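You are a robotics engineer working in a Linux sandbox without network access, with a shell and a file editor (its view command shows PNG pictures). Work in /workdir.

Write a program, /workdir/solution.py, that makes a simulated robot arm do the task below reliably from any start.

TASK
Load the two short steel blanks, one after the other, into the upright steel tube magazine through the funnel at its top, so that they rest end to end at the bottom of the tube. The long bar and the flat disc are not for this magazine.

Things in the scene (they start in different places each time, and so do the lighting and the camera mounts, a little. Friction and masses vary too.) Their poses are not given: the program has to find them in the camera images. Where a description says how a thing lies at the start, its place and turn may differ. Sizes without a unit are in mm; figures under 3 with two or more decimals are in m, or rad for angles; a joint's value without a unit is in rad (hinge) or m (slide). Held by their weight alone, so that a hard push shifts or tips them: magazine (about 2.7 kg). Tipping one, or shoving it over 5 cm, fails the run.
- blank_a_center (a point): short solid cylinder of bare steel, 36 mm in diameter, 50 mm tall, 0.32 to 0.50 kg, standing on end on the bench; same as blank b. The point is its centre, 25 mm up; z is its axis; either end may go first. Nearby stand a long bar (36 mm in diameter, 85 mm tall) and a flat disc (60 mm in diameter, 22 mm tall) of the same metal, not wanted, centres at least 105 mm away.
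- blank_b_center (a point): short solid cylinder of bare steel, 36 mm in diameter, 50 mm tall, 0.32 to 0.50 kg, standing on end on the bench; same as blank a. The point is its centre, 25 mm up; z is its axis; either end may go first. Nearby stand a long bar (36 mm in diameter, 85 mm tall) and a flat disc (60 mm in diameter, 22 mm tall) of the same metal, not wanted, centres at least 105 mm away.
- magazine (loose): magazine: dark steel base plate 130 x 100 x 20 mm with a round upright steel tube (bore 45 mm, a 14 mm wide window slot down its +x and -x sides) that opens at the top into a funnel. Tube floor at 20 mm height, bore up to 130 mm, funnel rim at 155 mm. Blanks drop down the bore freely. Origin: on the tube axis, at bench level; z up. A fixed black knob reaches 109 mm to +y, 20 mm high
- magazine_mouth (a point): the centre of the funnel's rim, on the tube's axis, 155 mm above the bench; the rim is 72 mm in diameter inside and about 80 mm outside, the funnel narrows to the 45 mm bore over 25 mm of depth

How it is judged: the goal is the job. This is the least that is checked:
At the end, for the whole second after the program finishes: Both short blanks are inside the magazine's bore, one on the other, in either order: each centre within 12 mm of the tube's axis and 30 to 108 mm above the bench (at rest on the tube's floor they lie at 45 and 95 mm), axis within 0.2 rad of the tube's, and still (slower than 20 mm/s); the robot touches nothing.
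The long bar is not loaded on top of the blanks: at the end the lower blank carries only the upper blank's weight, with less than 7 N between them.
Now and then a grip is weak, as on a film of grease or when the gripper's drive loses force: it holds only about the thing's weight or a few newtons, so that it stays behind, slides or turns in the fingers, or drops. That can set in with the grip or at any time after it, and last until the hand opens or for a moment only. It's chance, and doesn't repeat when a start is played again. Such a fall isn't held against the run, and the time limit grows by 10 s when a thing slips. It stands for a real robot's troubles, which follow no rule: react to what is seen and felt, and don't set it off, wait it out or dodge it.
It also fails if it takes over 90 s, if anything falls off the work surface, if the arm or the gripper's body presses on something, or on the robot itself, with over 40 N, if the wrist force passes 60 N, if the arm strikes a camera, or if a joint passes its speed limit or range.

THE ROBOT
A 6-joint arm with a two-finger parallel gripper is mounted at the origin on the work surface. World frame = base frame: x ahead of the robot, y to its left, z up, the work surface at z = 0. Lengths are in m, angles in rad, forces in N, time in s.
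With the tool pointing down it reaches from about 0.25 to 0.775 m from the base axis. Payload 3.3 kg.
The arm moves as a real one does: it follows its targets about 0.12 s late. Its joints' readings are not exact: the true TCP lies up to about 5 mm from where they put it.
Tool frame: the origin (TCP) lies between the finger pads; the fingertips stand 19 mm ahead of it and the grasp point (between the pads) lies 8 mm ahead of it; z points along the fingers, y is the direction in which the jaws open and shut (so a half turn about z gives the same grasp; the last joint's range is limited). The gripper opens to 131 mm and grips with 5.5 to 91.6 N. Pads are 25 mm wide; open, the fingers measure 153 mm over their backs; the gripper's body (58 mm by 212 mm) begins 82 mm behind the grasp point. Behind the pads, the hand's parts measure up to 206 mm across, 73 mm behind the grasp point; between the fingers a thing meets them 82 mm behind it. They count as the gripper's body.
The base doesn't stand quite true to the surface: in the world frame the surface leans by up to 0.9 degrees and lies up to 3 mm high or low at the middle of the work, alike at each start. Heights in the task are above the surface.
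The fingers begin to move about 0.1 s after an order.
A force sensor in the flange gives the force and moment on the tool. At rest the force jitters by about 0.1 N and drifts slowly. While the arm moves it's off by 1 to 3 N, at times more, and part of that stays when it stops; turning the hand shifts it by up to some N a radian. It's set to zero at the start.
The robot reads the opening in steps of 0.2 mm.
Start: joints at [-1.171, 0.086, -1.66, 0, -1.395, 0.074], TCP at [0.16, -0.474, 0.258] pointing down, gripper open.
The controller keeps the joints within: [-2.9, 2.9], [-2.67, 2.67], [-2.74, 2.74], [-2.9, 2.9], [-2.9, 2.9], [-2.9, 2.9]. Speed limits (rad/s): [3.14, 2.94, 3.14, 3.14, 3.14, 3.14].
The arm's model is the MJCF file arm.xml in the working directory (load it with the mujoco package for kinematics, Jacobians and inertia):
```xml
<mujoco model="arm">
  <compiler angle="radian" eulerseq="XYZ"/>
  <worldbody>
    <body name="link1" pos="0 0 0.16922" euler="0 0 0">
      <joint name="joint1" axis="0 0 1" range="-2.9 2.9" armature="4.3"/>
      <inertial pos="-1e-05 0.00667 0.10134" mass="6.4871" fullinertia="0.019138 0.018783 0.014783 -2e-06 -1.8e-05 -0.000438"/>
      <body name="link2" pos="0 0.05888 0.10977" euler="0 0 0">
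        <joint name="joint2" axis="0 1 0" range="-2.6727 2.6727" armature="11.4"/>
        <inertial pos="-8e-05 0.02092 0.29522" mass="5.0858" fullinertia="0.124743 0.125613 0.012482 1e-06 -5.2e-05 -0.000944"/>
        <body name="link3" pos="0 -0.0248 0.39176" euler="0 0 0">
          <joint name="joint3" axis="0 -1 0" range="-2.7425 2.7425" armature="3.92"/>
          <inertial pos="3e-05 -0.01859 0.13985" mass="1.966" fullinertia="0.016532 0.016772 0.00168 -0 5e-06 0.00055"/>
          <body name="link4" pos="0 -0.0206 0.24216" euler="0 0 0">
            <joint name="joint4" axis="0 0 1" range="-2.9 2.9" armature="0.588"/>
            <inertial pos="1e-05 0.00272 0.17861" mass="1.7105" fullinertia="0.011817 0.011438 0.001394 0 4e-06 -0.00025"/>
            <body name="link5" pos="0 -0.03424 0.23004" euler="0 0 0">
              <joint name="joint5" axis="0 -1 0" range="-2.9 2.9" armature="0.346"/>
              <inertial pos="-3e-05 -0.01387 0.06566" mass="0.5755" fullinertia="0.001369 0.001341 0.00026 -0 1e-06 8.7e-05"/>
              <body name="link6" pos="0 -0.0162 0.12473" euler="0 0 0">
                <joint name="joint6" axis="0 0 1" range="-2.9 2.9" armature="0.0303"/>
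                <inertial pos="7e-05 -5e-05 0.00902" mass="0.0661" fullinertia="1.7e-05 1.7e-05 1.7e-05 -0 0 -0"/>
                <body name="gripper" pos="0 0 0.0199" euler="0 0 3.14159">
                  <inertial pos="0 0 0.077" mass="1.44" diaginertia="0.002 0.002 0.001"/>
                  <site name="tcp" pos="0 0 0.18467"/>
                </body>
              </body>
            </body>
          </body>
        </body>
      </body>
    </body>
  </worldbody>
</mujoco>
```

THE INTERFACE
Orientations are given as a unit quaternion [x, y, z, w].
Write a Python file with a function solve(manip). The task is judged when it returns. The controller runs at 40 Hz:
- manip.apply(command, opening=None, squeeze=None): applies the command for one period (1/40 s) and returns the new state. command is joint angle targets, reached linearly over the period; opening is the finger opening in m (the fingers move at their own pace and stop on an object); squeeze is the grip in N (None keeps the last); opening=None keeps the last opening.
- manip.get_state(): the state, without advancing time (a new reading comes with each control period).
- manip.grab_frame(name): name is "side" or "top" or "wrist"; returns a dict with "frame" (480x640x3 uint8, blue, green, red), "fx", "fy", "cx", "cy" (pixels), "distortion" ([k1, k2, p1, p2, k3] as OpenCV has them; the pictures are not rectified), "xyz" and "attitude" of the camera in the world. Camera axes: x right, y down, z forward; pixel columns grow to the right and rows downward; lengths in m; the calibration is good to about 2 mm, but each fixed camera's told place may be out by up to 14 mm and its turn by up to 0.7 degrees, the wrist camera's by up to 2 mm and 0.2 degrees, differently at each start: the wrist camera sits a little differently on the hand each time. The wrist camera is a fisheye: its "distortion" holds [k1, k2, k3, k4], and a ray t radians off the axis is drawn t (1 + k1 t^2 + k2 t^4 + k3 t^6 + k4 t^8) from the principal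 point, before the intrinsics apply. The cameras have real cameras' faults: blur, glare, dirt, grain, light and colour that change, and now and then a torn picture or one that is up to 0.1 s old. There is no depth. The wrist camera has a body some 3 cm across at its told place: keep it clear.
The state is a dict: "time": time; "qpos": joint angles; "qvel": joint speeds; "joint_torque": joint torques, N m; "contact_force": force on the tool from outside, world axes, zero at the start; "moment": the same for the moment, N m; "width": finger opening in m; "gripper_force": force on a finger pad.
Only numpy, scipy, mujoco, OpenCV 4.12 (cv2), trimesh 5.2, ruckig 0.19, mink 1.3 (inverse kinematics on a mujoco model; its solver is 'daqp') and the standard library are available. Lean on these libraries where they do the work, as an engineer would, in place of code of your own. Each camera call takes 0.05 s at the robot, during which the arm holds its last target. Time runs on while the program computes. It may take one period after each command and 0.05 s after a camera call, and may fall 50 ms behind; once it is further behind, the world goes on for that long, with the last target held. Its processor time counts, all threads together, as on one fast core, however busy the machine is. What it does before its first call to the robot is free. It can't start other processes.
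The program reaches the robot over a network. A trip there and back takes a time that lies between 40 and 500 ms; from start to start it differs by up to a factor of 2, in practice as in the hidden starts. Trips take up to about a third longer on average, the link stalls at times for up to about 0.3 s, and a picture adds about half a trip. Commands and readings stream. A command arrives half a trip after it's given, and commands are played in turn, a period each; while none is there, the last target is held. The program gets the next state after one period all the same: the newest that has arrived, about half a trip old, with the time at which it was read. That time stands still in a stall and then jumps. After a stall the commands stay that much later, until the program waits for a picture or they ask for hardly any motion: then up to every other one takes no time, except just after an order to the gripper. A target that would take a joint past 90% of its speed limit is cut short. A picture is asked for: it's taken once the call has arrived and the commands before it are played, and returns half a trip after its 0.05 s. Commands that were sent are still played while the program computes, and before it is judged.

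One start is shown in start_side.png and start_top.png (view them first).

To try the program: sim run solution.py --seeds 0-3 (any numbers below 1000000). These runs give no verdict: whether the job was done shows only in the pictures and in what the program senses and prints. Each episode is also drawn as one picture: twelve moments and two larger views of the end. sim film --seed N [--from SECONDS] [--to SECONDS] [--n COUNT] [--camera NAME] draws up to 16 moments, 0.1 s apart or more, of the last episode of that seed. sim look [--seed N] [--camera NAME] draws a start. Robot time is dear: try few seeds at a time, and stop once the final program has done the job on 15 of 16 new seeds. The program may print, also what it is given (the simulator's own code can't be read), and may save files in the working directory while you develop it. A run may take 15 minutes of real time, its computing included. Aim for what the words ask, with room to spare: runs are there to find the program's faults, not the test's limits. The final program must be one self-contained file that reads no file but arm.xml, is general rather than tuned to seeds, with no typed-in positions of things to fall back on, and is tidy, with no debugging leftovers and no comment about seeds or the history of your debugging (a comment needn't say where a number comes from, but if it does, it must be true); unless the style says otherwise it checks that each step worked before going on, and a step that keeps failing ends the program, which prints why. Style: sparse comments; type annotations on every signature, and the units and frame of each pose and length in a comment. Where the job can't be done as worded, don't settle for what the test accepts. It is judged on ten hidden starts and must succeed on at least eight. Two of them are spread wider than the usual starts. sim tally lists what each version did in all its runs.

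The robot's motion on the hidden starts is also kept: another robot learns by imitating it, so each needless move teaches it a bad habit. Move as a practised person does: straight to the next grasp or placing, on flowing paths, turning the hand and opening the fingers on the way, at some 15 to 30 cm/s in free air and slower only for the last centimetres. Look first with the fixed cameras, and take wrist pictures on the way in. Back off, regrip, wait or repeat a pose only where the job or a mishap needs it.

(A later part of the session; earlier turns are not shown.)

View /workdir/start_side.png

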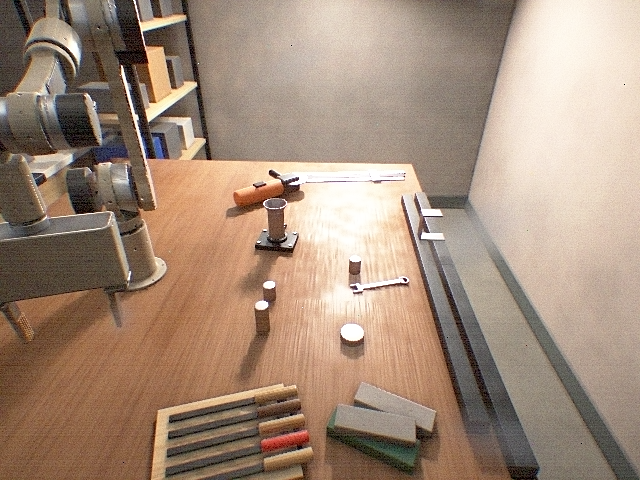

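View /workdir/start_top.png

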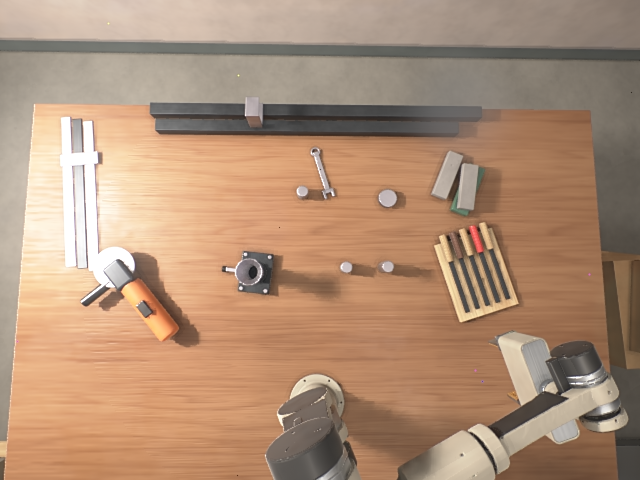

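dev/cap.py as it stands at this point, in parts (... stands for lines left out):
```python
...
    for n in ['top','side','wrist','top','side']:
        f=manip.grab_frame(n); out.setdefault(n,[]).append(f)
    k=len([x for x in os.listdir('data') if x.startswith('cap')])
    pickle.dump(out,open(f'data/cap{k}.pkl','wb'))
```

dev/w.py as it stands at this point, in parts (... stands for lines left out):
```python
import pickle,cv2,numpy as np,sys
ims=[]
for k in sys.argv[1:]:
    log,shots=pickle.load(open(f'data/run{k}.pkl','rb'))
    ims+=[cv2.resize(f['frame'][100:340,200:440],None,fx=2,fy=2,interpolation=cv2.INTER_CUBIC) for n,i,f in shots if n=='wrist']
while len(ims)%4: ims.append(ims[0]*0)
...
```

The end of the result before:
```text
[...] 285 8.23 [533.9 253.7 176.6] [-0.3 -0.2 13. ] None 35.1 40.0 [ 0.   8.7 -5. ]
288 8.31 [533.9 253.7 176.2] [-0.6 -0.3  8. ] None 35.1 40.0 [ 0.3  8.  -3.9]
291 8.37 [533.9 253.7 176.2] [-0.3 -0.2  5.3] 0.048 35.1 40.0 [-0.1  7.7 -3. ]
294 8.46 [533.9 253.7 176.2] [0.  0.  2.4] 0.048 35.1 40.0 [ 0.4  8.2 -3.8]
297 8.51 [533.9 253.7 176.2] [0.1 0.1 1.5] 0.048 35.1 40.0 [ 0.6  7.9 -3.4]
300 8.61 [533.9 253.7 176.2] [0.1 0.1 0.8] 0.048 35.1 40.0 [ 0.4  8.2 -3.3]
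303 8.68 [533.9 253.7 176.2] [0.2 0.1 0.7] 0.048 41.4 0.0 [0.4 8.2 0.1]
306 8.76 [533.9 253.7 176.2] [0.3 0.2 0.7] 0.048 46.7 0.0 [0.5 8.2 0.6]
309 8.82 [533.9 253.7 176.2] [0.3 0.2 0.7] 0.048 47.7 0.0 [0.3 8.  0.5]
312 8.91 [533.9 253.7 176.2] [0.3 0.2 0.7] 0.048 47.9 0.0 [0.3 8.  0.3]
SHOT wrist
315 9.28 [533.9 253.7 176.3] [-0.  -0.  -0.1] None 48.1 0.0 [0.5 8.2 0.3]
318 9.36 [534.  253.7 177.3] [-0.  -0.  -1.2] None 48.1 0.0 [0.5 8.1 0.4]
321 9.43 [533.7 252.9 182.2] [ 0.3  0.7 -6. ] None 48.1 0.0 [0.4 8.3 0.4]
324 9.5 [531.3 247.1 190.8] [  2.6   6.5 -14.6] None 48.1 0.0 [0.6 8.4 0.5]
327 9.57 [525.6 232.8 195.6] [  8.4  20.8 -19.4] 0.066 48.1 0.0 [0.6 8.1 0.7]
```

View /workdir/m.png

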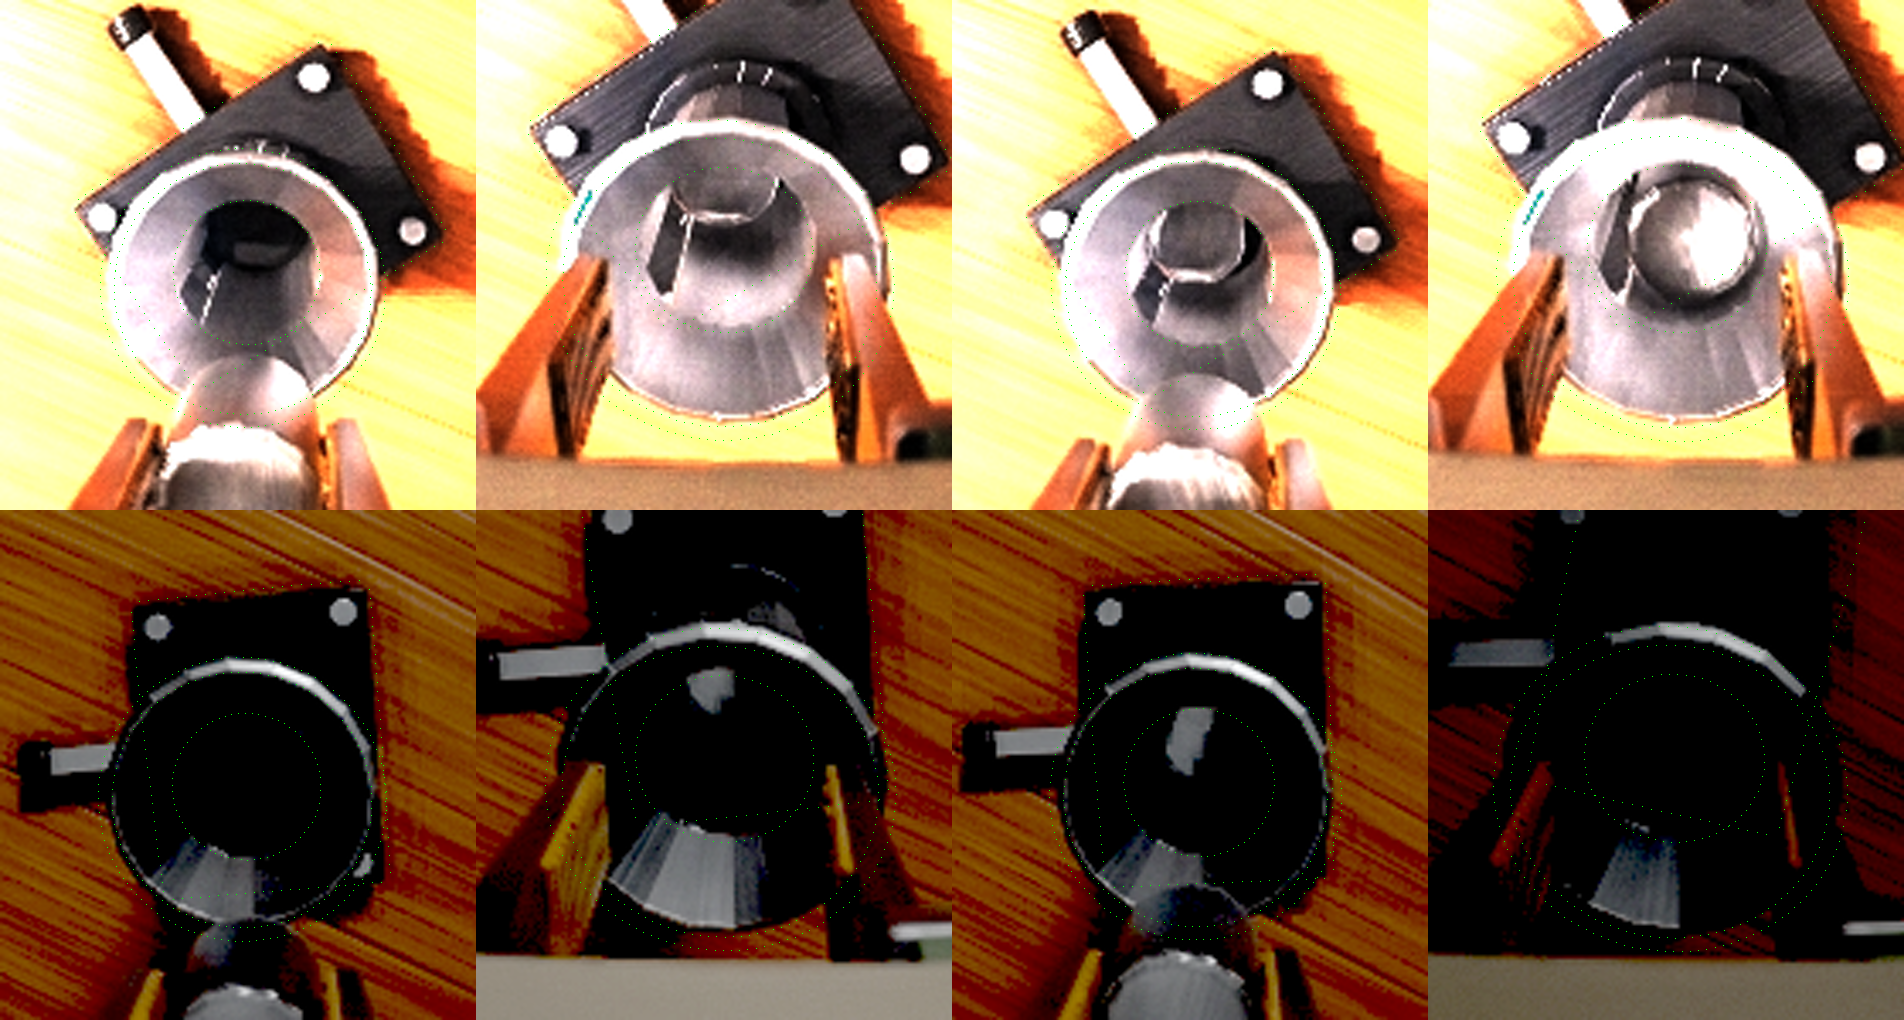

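```bash
cd /workdir; python - <<'E'
s=open('solution.py').read()
head=s[:s.index('# ---------------------------------------------------------------- scene')]
head=head.replace("from typing import Any, Callable","from typing import Any, Callable, Iterable")
head=head.replace("RIM_RADIUS = 0.040  # m, outside","RIM_RADIUS = 0.0385  # m, outer edge")
head=head.replace("RIM_RADIUS - 0.001, eye)","RIM_RADIUS, eye)")
head=head.replace("SQUEEZE = 40.0","SQUEEZE = 32.0").replace("OPEN = 0.066","OPEN = 0.062")
head=head.replace("(15, 15)) ** 2 + 1)","(15, 15)) ** 2 + 0.2)")
head=head.replace('''CREEP = 0.07  # m/s on arriving at a grasp or in the funnel
''','''CREEP = 0.07  # m/s on arriving at a grasp or in the funnel
BUMP = 12.0  # N of unexpected upward force that stops a descent
SEEN = 0.27  # least edge support for a thing to count as seen by the wrist camera
TRIES = 5
''')
head=head.replace('''# ---------------------------------------------------------------- pictures
''','''def magazine(mouth: Array, yaw: float, eye: Array) -> Outline:
    """The rim, and those edges of the base plate that the funnel does not hide."""
    points, tangents = plate(mouth, yaw)
    crossing = eye + (points - eye) * (mouth[2] - eye[2]) / (points[:, 2:] - eye[2])
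    visible = np.linalg.norm(crossing - mouth, axis=1) > RIM_RADIUS + 0.003
    return join(rim(mouth, eye), (points[visible], tangents[visible]))


# ---------------------------------------------------------------- pictures
''')
head=head.replace("segment(corners[i - 1], corners[i], 0.004)","segment(corners[i - 1], corners[i], 0.003)")
head=head.replace('''def join(''','''def level(azimuth: float) -> Array:
    return np.array([np.cos(azimuth), np.sin(azimuth), 0.0])


def bearing(v: Array) -> float:
    return float(np.arctan2(v[1], v[0]))


def apart(a: Array, b: Array) -> float:
    """Level distance, m."""
    return float(np.linalg.norm(a[:2] - b[:2]))


def join(''',1)
body='''# ---------------------------------------------------------------- scene

@dataclass(eq=False)
class Blank:
    centre: Array  # m
    axis: Array = field(default_factory=UP.copy)

    @property
    def standing(self) -> bool:
        return self.axis[2] > 0.7

    def outline(self, eye: Array) -> Outline:
        return cylinder(self.centre, BLANK, eye, self.axis)


@dataclass
class Scene:
    mouth: Array  # centre of the funnel's rim, m
    yaw: float  # of the base plate's long side
    blanks: list[Blank]  # those known to be on the bench
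    bar: Array  # centre, m
    disc: Array  # centre, m

    def shift(self, by: Array) -> None:
        for point in (self.mouth, self.bar, self.disc, *(b.centre for b in self.blanks)):
            point[:2] += by[:2]

    def obstacles(self, skip: Blank | None = None) -> Array:
        """Upright cylinders as rows of x, y, radius and top, in m."""
        base = Rotation.from_euler("z", self.yaw).apply(
            list(itertools.product((-0.045, 0, 0.045), (-0.03, 0.03), (0,)))) + self.mouth
        return np.array([[*self.mouth[:2], RIM_RADIUS, self.mouth[2]], [*self.bar[:2], *BAR],
                         [*self.disc[:2], *DISC], *([*p[:2], 0.025, PLATE[2]] for p in base),
                         *([*b.centre[:2], *BLANK] for b in self.blanks if b is not skip)])


def find_circles(top: View, radius: float, height: float, count: int) -> list[tuple[float, Array]]:
    """The best level circles within the arm's reach: edge support and centre."""
    anchor = top.shifted(top.eye + top.axes[:, 2], np.zeros(2), height)
    score = top.match(circle(anchor, UP, radius, top.eye), 190)
    found = [(s, top.shifted(anchor, shift)) for s, shift in peaks(score, 6 * count)]
    return [(s, p) for s, p in found if reachable(p)][:count]


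def survey(top: View, side: View) -> Scene | None:
    """Find round tops from above, and tell them apart by their outlines from the side.

    The cameras' poses are inexact, so all side outlines share one unknown shift.
    """
    reach = 24

    def cylinders(shapes: list[Shape], count: int, taken: list[Array]) -> list[list[tuple[Array, Array]]]:
        options = []
        for score, point in find_circles(top, *shapes[0], count):
            if all(apart(point, t) > 0.06 for t in taken):
                centres = [top.shifted(point, np.zeros(2), h) - UP * h / 2 for _, h in shapes]
                options.append([(c, score + widen(side.match(cylinder(c, s, side.eye), reach), 1))
                                for c, s in zip(centres, shapes)])
        return options

    def strongest(options: list[tuple[Array, Array]]) -> list[tuple[Array, Array]]:
        return sorted(options, key=lambda option: -option[1].max())

    def base(mouth: Array) -> tuple[float, float]:
        return max((top.match(plate(mouth, y), 3).max(), y) for y in np.arange(24) * np.pi / 24)

    mouths = strongest([(p, s + widen(side.match(tube(p, side.eye), reach), 2))
                        for s, p in find_circles(top, RIM_RADIUS, RIM_HEIGHT, 12)])[:3]
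    mouth, mouth_score = strongest([(p, s + base(p)[0]) for p, s in mouths])[0]
    disc, disc_score = strongest([o[0] for o in cylinders([DISC], 6, [mouth])])[0]
    rods = cylinders([BLANK, BAR], 8, [mouth, disc])
    choices = [((mouth_score + disc_score + a[0][1] + b[0][1] + c[1][1]).max(), a[0][0], b[0][0], c[1][0])
               for a, b in itertools.combinations(rods, 2) for c in rods if c is not a and c is not b]
    score, first, second, bar = max(choices, key=lambda choice: choice[0], default=[0] * 4)
    print("DBG survey", score, mouth_score.max())
    if score < 5.8 or mouth_score.max() < 1.1:
        return None
    return Scene(mouth, base(mouth)[1], [Blank(first), Blank(second)], bar, disc)


def locate(view: View, outline: Callable[[Array], Outline], guess: Array, reach: int,
           rise: float) -> tuple[float, Array, float]:
    """Search around the guess, whose height is good to about rise (m): edge support, place and turn."""
    point = guess
    for pixels in (reach, 4):
        point = view.shifted(point, peaks(view.match(outline(point), pixels))[0][1])
    motion = view.fit(outline(point), point, np.diag([0.01, 0.01, rise, 0, 0, 0.1])[[0, 1, 2, 5]])
    return float(view.match(outline(point + motion[:3]), 1).max()), point + motion[:3], motion[5]


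def resting(point: Array, turns: int) -> list[Blank]:
    """The ways a blank can rest on the bench at this place."""
    return [Blank(np.r_[point[:2], BLANK[1] / 2])] + [
        Blank(np.r_[point[:2], BLANK[0]], level(a)) for a in np.arange(turns) * np.pi / turns]


def sight_blank(view: View, guess: Blank, fallen: bool) -> Blank | None:
    """The blank as the wrist camera sees it; one that fell may lie any way, also on something low."""
    options = resting(guess.centre, 18) if fallen else resting(guess.centre, 0)
    options.sort(key=lambda b: -view.match(b.outline(view.eye), 38).max())
    fits = []
    for option in options[:3]:
        for lift in (0, PLATE[2]) if fallen else (0,):
            score, centre, turn = locate(view, lambda p: cylinder(p, BLANK, view.eye, option.axis),
                                         option.centre + lift * UP, 38, 0.002)
            fits.append((score - 2 * lift, Blank(centre, Rotation.from_euler("z", turn).apply(option.axis))))
    score, blank = max(fits, key=lambda fit: fit[0])
    bar = locate(view, lambda p: cylinder(p, BAR, view.eye, blank.axis),
                 blank.centre + UP * blank.axis[2] * (BAR[1] - BLANK[1]) / 2, 25, 0.002)[0]
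    print("DBG blank", round(score, 2), round(bar, 2), blank, (blank.centre - guess.centre).round(4))
    return blank if score > max(SEEN, bar) else None


def find_fallen(top: View, before: View, near: Array, vacated: list[Array]) -> list[Blank]:
    """Likely blanks that were not in the earlier picture, best first."""
    for place in vacated:
        cv2.circle(before.edges, np.rint(before.project(place)[0]).astype(int).tolist(), 12, (0, 0), -1)
    options = resting(near, 12)
    scores = np.array([top.match(b.outline(top.eye), 260) for b in options])
    old = np.array([widen(before.match(b.outline(top.eye), 260), 1) for b in options])
    news = scores - 0.8 * old.clip(0)
    found = []
    for score, shift in peaks(news.max(0), 12):
        option = options[news[:, shift[1] + 260, shift[0] + 260].argmax()]
        found.append((score, Blank(top.shifted(option.centre, shift), option.axis)))
    print("DBG fallen", [(round(s, 2), b.centre.round(3).tolist(), b.axis.round(1).tolist()) for s, b in found[:4]])
    return [b for score, b in found if score > 0.33 and reachable(b.centre)]


def seated(view: View, mouth: Array, count: int) -> float:
    """Edge support for the top of a stack of count blanks, as seen down the bore."""
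    floor = mouth + UP * (PLATE[2] - RIM_HEIGHT)
    points, tangents = circle(floor + UP * count * BLANK[1], UP, BLANK[0] - 0.0005, view.eye)
    throat = mouth - 0.025 * UP
    crossing = view.eye + (points - view.eye) * (throat[2] - view.eye[2]) / (points[:, 2:] - view.eye[2])
    visible = np.linalg.norm(crossing - throat, axis=1) < 0.021
    return float(view.match((points[visible], tangents[visible]), 5).max()) if visible.sum() > 12 else 0.0


# ---------------------------------------------------------------- hand and paths

@dataclass
class Grasp:
    pose: Array  # hand pose
    lean: float  # the hand's tilt at which the blank is upright
    offset: Array  # the blank's centre from the grasp point, m along the tool axes


def hand_axes(pose: Array) -> Array:
    """The tool frame's rotation matrix for a hand pose, or one for each of many."""
    return Rotation.from_euler("ZY", pose[..., 3:]).as_matrix() * [1, -1, -1]


def hand_points(held: Grasp | None = None) -> Array:
    """Points on the fingers, body, camera and held blank, in m from the grasp point along the tool axes."""
    back = OPEN / 2 + 0.011
    fingers = itertools.product((-PAD_HALF, PAD_HALF), (-back, -OPEN / 2, OPEN / 2, back), (TIP_AHEAD, -0.03))
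    body = itertools.product((-0.029, 0.029), np.linspace(-0.106, 0.106, 7), (-0.073, -0.12, -0.17))
    camera = itertools.product((0.06, 0.1), (-0.01, 0.035), (-0.15,))
    points = np.array([*fingers, *body, *camera])
    if held is None:
        return points
    end = np.array([BLANK[0] * level(a) - UP * BLANK[1] / 2 for a in np.arange(8) * np.pi / 4])
    return np.vstack([points, held.offset + end @ hand_axes(np.array([0, 0, 0, 0, held.lean]))])


def clearance(poses: Array, points: Array, obstacles: Array) -> Array:
    """For each hand pose, the least distance (m) from the hand's points to an obstacle."""
    world = (poses[:, None, :3] + points @ hand_axes(poses).transpose(0, 2, 1))[:, :, None]
    beside = np.linalg.norm(world[..., :2] - obstacles[:, :2], axis=-1) - obstacles[:, 2]
    return np.maximum(beside, world[..., 2] - obstacles[:, 3]).min(axis=(1, 2))


def grasp_at(blank: Blank, yaw: float, tilt: float) -> Grasp:
    """Take the blank near one end, so that the other sticks out ahead of the fingers."""
    inset = BLANK[1] / 2 - GRIP_DEPTH
    if blank.standing:
        point, lean = blank.centre + inset * UP, tilt
    else:
        yaw += (bearing(blank.axis) - yaw + np.pi / 2) % np.pi - np.pi / 2
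        point = blank.centre + np.sign(tilt) * inset * level(yaw) + 0.006 * UP
        lean = tilt - np.sign(tilt) * np.pi / 2
    pose = np.r_[point, yaw, tilt]
    return Grasp(pose, lean, (blank.centre - point) @ hand_axes(pose))


def drop_pose(held: Grasp, mouth: Array, yaw: float) -> Array:
    """The hand pose with the blank upright in the funnel and the fingertips just over the rim."""
    pose = np.r_[mouth, yaw, held.lean]
    pose[:2] -= (hand_axes(pose) @ held.offset)[:2]
    return raised(pose, 0.005 + TIP_AHEAD * np.cos(held.lean) + PAD_HALF * abs(np.sin(held.lean)))


def raised(pose: Array, height: float) -> Array:
    return pose + [0, 0, height, 0, 0]


def moved(pose: Array, x: float, z: float) -> Array:
    """The pose shifted along its own tool axes, m."""
    return pose + np.r_[hand_axes(pose) @ [x, 0, z], 0, 0]


def curve(*controls: Array) -> Array:
    """Hand poses along the Bezier curve with these control poses."""
    return BPoly(np.array(controls)[:, None], [0, 1])(np.linspace(0, 1, 6 * len(controls) + 1))


def arch(start: Array, end: Array, points: Array, obstacles: Array, rise: float, fall: float) -> Array:
    """The shortest flowing path that clears the obstacles; rise and fall (m) set its least bow."""
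    at_start, at_end = clearance(np.array([start, end]), points, obstacles)
    paths = [curve(start, raised(start, rise + a), raised(end, fall + b), end)
             for a in (0, 0.04, 0.08, 0.14, 0.22, 0.32) for b in (0, 0.04, 0.09, 0.17)]
    paths.sort(key=lambda p: np.linalg.norm(np.diff(p[:, :3], axis=0), axis=1).sum())

    def spare(path: Array) -> float:
        margin = np.minimum(at_start + 0.3 * np.linalg.norm(path[:, :3] - start[:3], axis=1),
                            at_end + 0.3 * np.linalg.norm(path[:, :3] - end[:3], axis=1))
        return (clearance(path, points, obstacles) - margin.clip(max=0.028)).min()

    return next((p for p in paths if spare(p) > -0.003), None) if any(
        spare(p) > -0.003 for p in paths) else max(paths, key=spare)


def dive(start: Array, above: Array, end: Array) -> Array:
    """A path that lines up early and then runs along the line from above to end."""
    return curve(start, above, (above + end) / 2, (above + end) / 2, end)


def timing(path: Array, joints: Array, creep: bool) -> Array:
    """When each pose is passed (s) at cruising speed, slowed in bends and for the last centimetres."""
    steps = np.diff(path[:, :3], axis=0)
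    lengths = np.linalg.norm(steps, axis=1) + 1e-6
    along = np.cumsum(lengths) - lengths / 2
    bend = np.linalg.norm(np.gradient(unit(steps), along, axis=0), axis=1)
    limit = np.sqrt(1.0 / (bend + 1e-6)).clip(CREEP, SPEED)
    if creep:
        limit[along > lengths.sum() - 0.018] = CREEP
    speed = np.sqrt(limit**2 + 1.4 * np.abs(along - along[:, None])).min(1)
    spans = np.hypot(lengths / speed, np.abs(np.diff(joints, axis=0)).max(1) / 2.0)
    return np.r_[0, np.cumsum(spans)]


# ---------------------------------------------------------------- arm

class Arm:
    def __init__(self, manip: Any) -> None:
        self.kinematics = mink.Configuration(mujoco.MjModel.from_xml_path("arm.xml"))
        self.task = mink.FrameTask("tcp", "site", position_cost=1.0, orientation_cost=0.3)
        self.manip = manip
        self.state = manip.get_state()
        self.joints = np.array(self.state["qpos"])  # last target
        self.pose = self.measured()  # hand pose of the last target
        self.lift_forces: list[float] = []  # upward force on the tool in each period, N

    def measured(self) -> Array:
        """The hand pose by the newest joint readings."""
        self.kinematics.update(np.array(self.state["qpos"]))
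        tcp = self.kinematics.get_transform_frame_to_world("tcp", "site").as_matrix()
        return np.r_[tcp[:3, 3] + GRASP_AHEAD * tcp[:3, 2], bearing(tcp[:, 0]), -np.arcsin(tcp[2, 0])]

    def lift_force(self) -> float:
        return float(np.mean(self.lift_forces[-3:]))

    def holding(self) -> bool:
        return abs(self.state["width"] - 2 * BLANK[0]) < 0.005

    def joints_along(self, path: Array) -> Array | None:
        """Joint angles for a path from the present pose, if within range and off the wrist singularity."""
        self.kinematics.update(self.joints)
        limits = self.kinematics.model.jnt_range[:, 1] - 0.08
        joints = [self.joints]
        for pose, axes in zip(path[1:], hand_axes(path[1:])):
            self.task.set_target(mink.SE3.from_rotation_and_translation(
                mink.SO3.from_matrix(axes), pose[:3] - GRASP_AHEAD * axes[:, 2]))
            for _ in range(12):
                step = mink.solve_ik(self.kinematics, [self.task], 1.0, "daqp", damping=1e-6, limits=[])
                self.kinematics.integrate_inplace(step, 1.0)
                if np.abs(step).max() < 3e-3:
                    break
            q = self.kinematics.q
            if np.abs(step).max() >= 3e-3 or (np.abs(q) > limits).any() or not -2.4 < q[4] < -0.3:
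                return None
            joints.append(q)
        return np.array(joints)

    def send(self, joints: Array, opening: float | None = None) -> None:
        self.joints = joints
        self.state = self.manip.apply(joints, opening, SQUEEZE)
        self.lift_forces.append(self.state["contact_force"][2])

    def hold(self, seconds: float, opening: float | None = None,
             until: Callable[[], bool] = lambda: False) -> bool:
        for _ in range(round(seconds / PERIOD)):
            self.send(self.joints, opening)
            if until():
                return True
        return False

    def follow(self, path: Array, creep: bool = False, opening: float | None = None,
               unless: Callable[[], bool] = lambda: False) -> bool:
        """Run the path; brake along it and return False once the condition holds."""
        joints = self.joints_along(path)
        if joints is None:
            raise Failure(f"the arm cannot reach {path[-1, :3].round(3)}")
        knots = timing(path, joints, creep)
        spline = CubicSpline(knots, np.c_[joints, path])
        clock, request, step = ruckig.Ruckig(1, PERIOD), ruckig.InputParameter(1), ruckig.OutputParameter(1)
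        request.current_position, request.target_position = [0.0], [knots[-1]]
        request.max_velocity, request.max_acceleration, request.max_jerk = [1.0], [4.0], [25.0]
        running, complete = True, True
        while running:
            running = clock.update(request, step) == ruckig.Result.Working
            step.pass_to_input(request)
            progress = min(step.new_position[0], knots[-1])
            target, self.pose = np.split(spline(progress), [6])
            self.send(target, opening if progress > 0.1 else None)
            if complete and unless():
                request.control_interface, complete = ruckig.ControlInterface.Velocity, False
        return complete

    def look(self, camera: str) -> View:
        return View(self.manip.grab_frame(camera))


# ---------------------------------------------------------------- the job

class Loader:
    def __init__(self, manip: Any) -> None:
        self.arm = Arm(manip)
        self.home = self.arm.pose
        for _ in range(TRIES):
            self.first_top = self.arm.look("top")
            scene = survey(self.first_top, self.arm.look("side"))
            if scene:
                break
        else:
            raise Failure("the fixed cameras do not show the magazine and the four parts")
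        self.scene = scene
        self.vacated = [b.centre + UP * BLANK[1] / 2 for b in scene.blanks]  # by the top camera, m
        self.top_error: Array | None = None  # wrist camera's place minus top camera's, m
        self.sighted: Array | None = None  # drop pose's yaw and tilt for which the mouth is measured
        self.disturbed = False
        self.ruled_out: list[Array] = []
        self.loaded = 0

    def run(self) -> None:
        failures = 0
        while self.loaded < 2:
            if failures >= TRIES:
                raise Failure(f"gave up after {failures} failed tries at blank {self.loaded + 1}")
            if not self.scene.blanks:
                self.search()
            blank = min(self.scene.blanks, key=lambda b: apart(b.centre, self.arm.pose))
            held = self.pick(blank)
            if held and self.deliver(held, blank):
                self.loaded, failures = self.loaded + 1, 0
                print(f"blank {self.loaded} is loaded")
            else:
                failures += 1
        self.arm.follow(curve(self.arm.pose, raised(self.arm.pose, 0.05)))

    def easy_yaw(self, place: Array) -> float:
        """The yaw that the hand has at this place if only the base turns."""
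        return self.arm.pose[3] + bearing(place) - bearing(self.arm.pose)

    def travel(self, end: Array, held: Grasp | None = None, fall: float = 0.01) -> Array:
        start, points, obstacles = self.arm.pose, hand_points(held), self.scene.obstacles()
        cramped = clearance(start[None], points, obstacles)[0] < 0.02 or start[2] < 0.07
        return arch(start, end, points, obstacles, 0.14 if held and start[2] < 0.15 else 0.06 * cramped, fall)

    def clutter(self, pose: Array) -> float:
        """How much busier than bare bench the top picture is where the open fingers come down."""
        top, error = self.first_top, np.zeros(3) if self.top_error is None else self.top_error
        spots = np.array(list(itertools.product((-0.012, 0, 0.012), (-0.052, -0.042, 0.042, 0.052), (0.01,))))
        pixels = np.float32(top.project(pose[:3] - error + spots @ hand_axes(pose).T))
        around = cv2.getRectSubPix(top.strength, (61, 61), pixels.mean(0).tolist())
        return float(cv2.remap(top.strength, pixels[None], None, cv2.INTER_LINEAR).mean() / np.median(around))

    def grasps(self, blank: Blank) -> Iterable[Grasp]:
        """Grasps with room for the hand, the least awkward first."""
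        easy = self.easy_yaw(blank.centre)
        if blank.standing:
            ways = itertools.product(np.linspace(-np.pi, np.pi, 25), (0.0, -0.5, 0.5))
        else:
            ways = itertools.product((-np.pi, 0, np.pi), (-0.8, -0.6, -0.35, 0.35, 0.6))
        options = [grasp_at(blank, easy + turn, tilt) for turn, tilt in ways]
        poses = np.array([g.pose for g in options])
        room = clearance(poses, hand_points(), self.scene.obstacles(blank))
        tight = (np.where(poses[:, 2] < 0.03, 0.012, 0.02) - room).clip(0)
        cost = (np.abs(poses[:, 3] - easy) + 200 * tight + 4 * np.abs([g.lean for g in options])
                + 3 * np.abs(poses[:, 4]) + np.clip([self.clutter(p) - 2.5 for p in poses], 0, 2))
        return (options[i] for i in np.argsort(cost) if room[i] > -0.002)

    def approach(self, blank: Blank) -> Grasp:
        """Bring the open hand to where the wrist camera sees the blank and can run straight in."""
        for grasp in self.grasps(blank):
            hover = moved(grasp.pose, 0, -0.085 if blank.standing else -0.11)
            path = self.travel(hover)
            if self.arm.joints_along(np.vstack([path, grasp.pose])) is not None:
                self.arm.follow(path, opening=OPEN)
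                self.arm.hold(0.15)
                return grasp
        raise Failure("the hand cannot get at the blank")

    def pick(self, blank: Blank) -> Grasp | None:
        arm, scene = self.arm, self.scene
        grasp = self.approach(blank)
        sightings = (sight_blank(arm.look("wrist"), blank, self.disturbed) for _ in range(3))
        seen = next(filter(None, sightings), None)
        if seen is None:
            print("no blank where one was expected")
            scene.blanks.remove(blank)
            self.ruled_out.append(blank.centre)
            return None
        if self.top_error is None:
            self.top_error = (seen.centre - blank.centre) * [1, 1, 0]
            scene.shift(self.top_error)
        as_expected = abs(seen.axis @ blank.axis) > 0.9
        blank.centre, blank.axis = seen.centre, seen.axis
        if not as_expected:
            return None
        grasp = grasp_at(blank, *grasp.pose[3:])
        above = moved(grasp.pose, 0, -np.linalg.norm(arm.pose[:3] - grasp.pose[:3]).clip(max=0.08))
        free = arm.lift_force()
        if not arm.follow(dive(arm.pose, above, grasp.pose), True, unless=lambda: arm.lift_force() > free + BUMP):
            print("the hand met something on the way to the blank")
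        else:
            arm.hold(1.5, 0.0, lambda: arm.state["width"] < 2 * BLANK[0] + 0.002 and
                     (arm.state["gripper_force"] > 0.7 * SQUEEZE or not arm.holding()))
            if arm.holding() and arm.state["gripper_force"] > 0.7 * SQUEEZE:
                scene.blanks.remove(blank)
                return grasp
            print("the grip is weak or empty")
            arm.hold(0.3, OPEN)
        arm.follow(curve(arm.pose, above))
        self.disturbed = True
        return None

    def carry(self, held: Grasp) -> tuple[Array, bool]:
        """The path to the funnel, and whether it stops short of it for a picture."""
        mouth = self.scene.mouth
        if self.sighted is not None and self.sighted[1] == held.lean:
            drop = drop_pose(held, mouth, self.sighted[0])
            entry = raised(drop, 0.045)
            path = np.vstack([self.travel(entry, held, 0.06), curve(entry, drop)[1:]])
            if self.arm.joints_along(path) is not None:
                return path, False
        for turn in sorted(np.linspace(-np.pi, np.pi, 13), key=abs):
            drop = drop_pose(held, mouth, self.easy_yaw(mouth) + turn)
            hover = raised(drop, 0.058)
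            hover[:3] -= 0.028 * level(drop[3])
            path = self.travel(hover, held)
            if (clearance(drop[None], hand_points(), self.scene.obstacles()[1:])[0] > 0.02
                    and self.arm.joints_along(np.vstack([path, drop])) is not None):
                return path, True
        raise Failure("the hand cannot bring the blank upright to the funnel")

    def sight_mouth(self) -> None:
        scene = self.scene
        guess = np.r_[scene.mouth[:2], RIM_HEIGHT]
        self.arm.hold(0.15)
        for _ in range(TRIES):
            view = self.arm.look("wrist")
            score, mouth, turn = locate(view, lambda p: magazine(p, scene.yaw, view.eye), guess, 28, 0.001)
            print("DBG mouth", round(score, 2), mouth.round(4), (mouth - scene.mouth).round(4), round(turn, 2))
            if score > SEEN:
                scene.mouth, scene.yaw, self.sighted = mouth, scene.yaw + turn, self.arm.pose[3:]
                return
        raise Failure("the wrist camera does not show the funnel")

    def deliver(self, held: Grasp, blank: Blank) -> bool:
        arm, scene = self.arm, self.scene
        last_held = arm.measured()

        def trouble() -> bool:
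            nonlocal last_held
            if not arm.holding():
                return True
            last_held = arm.measured()
            return apart(last_held, scene.mouth) < 0.05 and arm.lift_force() > BUMP

        for _ in range(3):
            path, look = self.carry(held)
            arrived = arm.follow(path, not look, unless=trouble)
            if arrived and look:
                self.sight_mouth()
                drop = drop_pose(held, scene.mouth, arm.pose[3])
                arrived = arm.follow(dive(arm.pose, raised(drop, 0.058), drop), True, unless=trouble)
            if arrived and not arm.hold(0.1, until=trouble):
                return self.release()
            self.sighted = None
            if not arm.holding():
                return self.after_slip(blank, held, last_held)
            print("the blank met the funnel's wall")
        raise Failure("the blank does not enter the funnel")

    def release(self) -> bool:
        arm = self.arm
        arm.hold(0.15, RELEASE)
        laden = arm.lift_force()
        if not arm.hold(1.5, until=lambda: arm.state["width"] > RELEASE - 0.003):
            raise Failure("the fingers do not open")
        view = arm.look("wrist")
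        print("DBG release", round(arm.lift_force() - laden, 1), round(seated(view, self.scene.mouth, self.loaded + 1), 2))
        return True

    def after_slip(self, blank: Blank, held: Grasp, last_held: Array) -> bool:
        """Account for a blank that left the fingers at this hand pose; True if it fell into the tube."""
        print(f"the blank slipped out near {last_held[:3].round(3)}")
        self.disturbed, self.ruled_out = True, []
        if np.linalg.norm(last_held[:3] - held.pose[:3]) < 0.06:
            self.scene.blanks.append(blank)
        else:
            self.search()
        return False

    def search(self) -> None:
        """Clear the top camera's view and find a blank that has gone astray."""
        arm, scene = self.arm, self.scene
        if apart(arm.pose, self.home) > 0.01:
            arm.follow(self.travel(self.home), opening=OPEN)
        error = np.zeros(3) if self.top_error is None else self.top_error
        known = [b.centre for b in scene.blanks] + self.ruled_out + [scene.bar, scene.disc]
        arm.look("side")
        for _ in range(3):
            for blank in find_fallen(arm.look("top"), self.first_top, scene.mouth / 2 + scene.bar / 2, self.vacated):
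                blank.centre += error
                if all(apart(blank.centre, k) > 0.025 for k in known):
                    scene.blanks.append(blank)
                    return
        raise Failure("a blank is nowhere to be seen within reach")


def solve(manip: Any) -> None:
    cv2.setNumThreads(1)
    try:
        Loader(manip).run()
    except Failure as failure:
        print(f"stopped: {failure}")
'''
body=body.replace('''    return next((p for p in paths if spare(p) > -0.003), None) if any(
        spare(p) > -0.003 for p in paths) else max(paths, key=spare)
''','''    for path in paths:
        if spare(path) > -0.003:
            return path
    return max(paths, key=spare)
''')
head=head.replace('''        scale = xx + yy + 1.5 * (cv2.blur(np.sqrt(xx + yy), (15, 15)) ** 2 + 0.2)''','''        self.strength = np.sqrt(xx + yy + 0.01)
        scale = xx + yy + 1.5 * (cv2.blur(self.strength, (15, 15)) ** 2 + 0.2)''')
open('solution.py','w').write(head+body)
E
cat > dev/off.py <<'E'
import sys,pickle,time,cv2,numpy as np
sys.path.insert(0,'.')
from solution import *
np.set_printoptions(precision=3,suppress=True,linewidth=200)
for k in range(16):
    d=pickle.load(open(f'data/cap{k}.pkl','rb'))
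    class M:
        def get_state(s): return d['s0']
        def grab_frame(s,n): return d[n][1]
    L=Loader(M())
    for b in L.scene.blanks:
        g=next(iter(L.grasps(b))); e=L.easy_yaw(b.centre)
        print(k,b.centre,'turn',round(g.pose[3]-e,2),g.pose[4],np.array([L.clutter(grasp_at(b,e+t,0).pose) for t in np.arange(6)*np.pi/6]).round(1))
for k,m,y in [(1,[.645,.288,.155],0),(0,[.53,.25,.155],0)]:
    log,shots=pickle.load(open(f'data/run{k}.pkl','rb')); w=[View(f) for n,i,f in shots]
    sc=survey(w[0],w[1]); w=w[2:]
    for j in (1,2,4,5):
        v=w[j]; r=locate(v,lambda p:magazine(p,sc.yaw,v.eye),np.array(m),28,.001); print(r[0],r[1]*1e3,r[2],[round(seated(v,r[1],n),2) for n in (1,2)])
    for j in (0,3):
        b=min(sc.blanks,key=lambda b:apart(b.centre,w[j].eye)); sight_blank(w[j],b,False); sight_blank(w[j],b,True)
E
python dev/off.py
```

```text
DBG survey 7.1938863 1.5374955
0 [ 0.64  -0.261  0.025] turn 0.0 0.0 [2.  2.  1.8 0.8 0.7 0.8]
0 [ 0.445 -0.329  0.025] turn 0.0 0.0 [1.  1.3 1.5 1.  0.5 0.5]
DBG survey 7.054385 1.6427163
1 [0.458 0.065 0.025] turn 0.0 0.0 [1.2 0.8 1.8 2.2 2.2 1.1]
1 [ 0.467 -0.1    0.025] turn 0.0 0.0 [1.  1.  0.9 1.6 1.8 2. ]
DBG survey 7.0027976 1.5598612
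2 [ 0.488 -0.056  0.025] turn 0.0 0.0 [1.9 2.5 1.1 1.4 1.3 2.4]
2 [0.65  0.061 0.025] turn 0.0 0.0 [2.1 1.7 1.2 1.2 1.3 2.1]
DBG survey 6.673869 1.6853904
3 [ 0.553 -0.295  0.025] turn 0.0 0.0 [1.5 1.6 1.3 1.2 1.7 1.1]
3 [0.474 0.015 0.025] turn 0.0 0.0 [2.  2.6 1.7 1.6 1.1 1.9]
DBG survey 7.098856 1.5693296
4 [ 0.482 -0.216  0.025] turn 0.0 0.0 [2.4 1.4 0.8 0.9 1.5 1.7]
4 [ 0.542 -0.107  0.025] turn 0.0 0.0 [2.5 1.1 1.4 1.4 3.  2.8]
DBG survey 6.9628563 1.6186271
5 [ 0.553 -0.181  0.025] turn 0.0 0.0 [1.6 1.3 1.1 1.  1.  1.3]
5 [ 0.646 -0.06   0.025] turn 0.0 0.0 [1.6 1.5 0.9 0.7 1.  1.9]
DBG survey 7.0903215 1.53179
6 [ 0.496 -0.137  0.025] turn 0.0 0.0 [1.  1.  1.2 0.9 1.  1.1]
6 [ 0.61  -0.132  0.025] turn 0.0 0.0 [1.4 1.2 1.  1.2 1.3 1.5]
DBG survey 7.2327385 1.5478991
7 [0.595 0.021 0.025] turn 0.52 0.0 [1.1 1.  1.2 1.5 1.2 0.7]
7 [ 0.594 -0.123  0.025] turn 0.0 0.0 [1.2 1.2 1.2 1.2 1.1 0.9]
DBG survey 6.4799547 1.376828
8 [ 0.486 -0.105  0.025] turn 0.0 0.0 [1.5 1.5 1.3 0.7 0.9 1.4]
8 [ 0.52  -0.189  0.025] turn 0.0 0.0 [1.4 2.1 1.9 1.5 0.9 0.6]
DBG survey 7.309077 1.6917647
9 [ 0.346 -0.284  0.025] turn 0.0 0.0 [1.5 1.9 2.2 1.2 1.2 1.2]
9 [ 0.557 -0.171  0.025] turn 0.0 0.0 [1.6 1.4 1.5 0.6 0.6 0.8]
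DBG survey 7.2367115 1.6794887
10 [0.529 0.001 0.025] turn -0.52 0.0 [1.5 1.1 2.3 1.8 1.2 1.7]
10 [ 0.395 -0.286  0.025] turn 0.0 0.0 [1.9 1.8 1.9 1.2 1.  0.9]
DBG survey 7.2852755 1.5516093
11 [ 0.647 -0.121  0.025] turn 0.0 0.0 [1.3 1.  0.9 1.5 2.1 1.5]
11 [ 0.55  -0.139  0.025] turn 0.0 0.0 [1.5 1.  1.6 1.9 2.9 1.8]
DBG survey 7.0893135 1.516511
12 [0.655 0.036 0.025] turn 0.0 0.0 [1.3 1.  1.3 1.  1.4 1.6]
12 [ 0.636 -0.336  0.025] turn 0.0 0.0 [1.3 1.5 2.4 1.9 1.  1.2]
DBG survey 7.128548 1.4555608
13 [ 0.601 -0.125  0.025] turn 0.0 0.0 [2.  2.  0.9 1.  1.1 1.8]
13 [ 0.39  -0.331  0.025] turn 0.0 0.0 [1.3 1.6 1.7 0.9 0.7 0.9]
DBG survey 7.3648944 1.5830488
14 [ 0.419 -0.07   0.025] turn 0.0 0.0 [1.6 0.8 0.8 1.  1.5 1.8]
14 [ 0.587 -0.113  0.025] turn 0.0 0.0 [1.7 1.  0.8 1.1 1.9 1.9]
DBG survey 7.187737 1.5757194
15 [ 0.57  -0.133  0.025] turn 0.0 0.0 [2.2 0.8 0.7 0.8 1.4 2.6]
15 [ 0.674 -0.14   0.025] turn 0.0 0.0 [2.1 1.4 0.8 0.9 1.6 1.7]
DBG survey 7.194831 1.5383348
0.4262080788612366 [639.431 285.703 154.592] 0.022048900959917513 [0.37, 0.37]
0.35509246587753296 [640.731 285.566 153.573] 0.022743108850634353 [0.49, 0.28]
0.4035561680793762 [639.123 285.229 154.392] 0.030330789074307918 [0.49, 0.37]
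0.35737019777297974 [640.669 285.503 154.107] 0.028301712191952336 [-0.02, 0.51]
DBG blank 0.49 0.21 Blank(centre=array([ 0.438, -0.328,  0.024]), axis=array([0., 0., 1.])) [-0.007  0.    -0.001]
DBG blank 0.49 0.21 Blank(centre=array([ 0.438, -0.328,  0.024]), axis=array([0., 0., 1.])) [-0.007  0.    -0.001]
DBG blank 0.58 0.22 Blank(centre=array([ 0.631, -0.261,  0.022]), axis=array([0., 0., 1.])) [-0.009 -0.    -0.003]
DBG blank 0.58 0.22 Blank(centre=array([ 0.631, -0.261,  0.022]), axis=array([0., 0., 1.])) [-0.009 -0.    -0.003]
DBG survey 7.037011 1.6429437
0.43392032384872437 [534.404 253.865 153.73 ] 0.06099135150104317 [0.0, 0.06]
0.4145764708518982 [535.354 254.609 152.856] 0.05812587504139666 [0.23, 0.08]
0.3972802758216858 [534.21  254.067 153.378] 0.06461372275518382 [0.29, 0.12]
0.17545516788959503 [535.723 254.487 154.73 ] -0.017996129632777986 [0.0, 0.0]
DBG blank 0.36 0.22 Blank(centre=array([ 0.474, -0.122,  0.024]), axis=array([0., 0., 1.])) [ 0.007 -0.022 -0.001]
DBG blank 0.36 0.22 Blank(centre=array([ 0.474, -0.122,  0.024]), axis=array([0., 0., 1.])) [ 0.007 -0.022 -0.001]
DBG blank 0.4 0.32 Blank(centre=array([0.463, 0.047, 0.025]), axis=array([0., 0., 1.])) [ 0.005 -0.018 -0.   ]
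DBG blank 0.4 0.35 Blank(centre=array([0.418, 0.083, 0.038]), axis=array([-0.014,  1.   ,  0.   ])) [-0.041  0.018  0.013]
```

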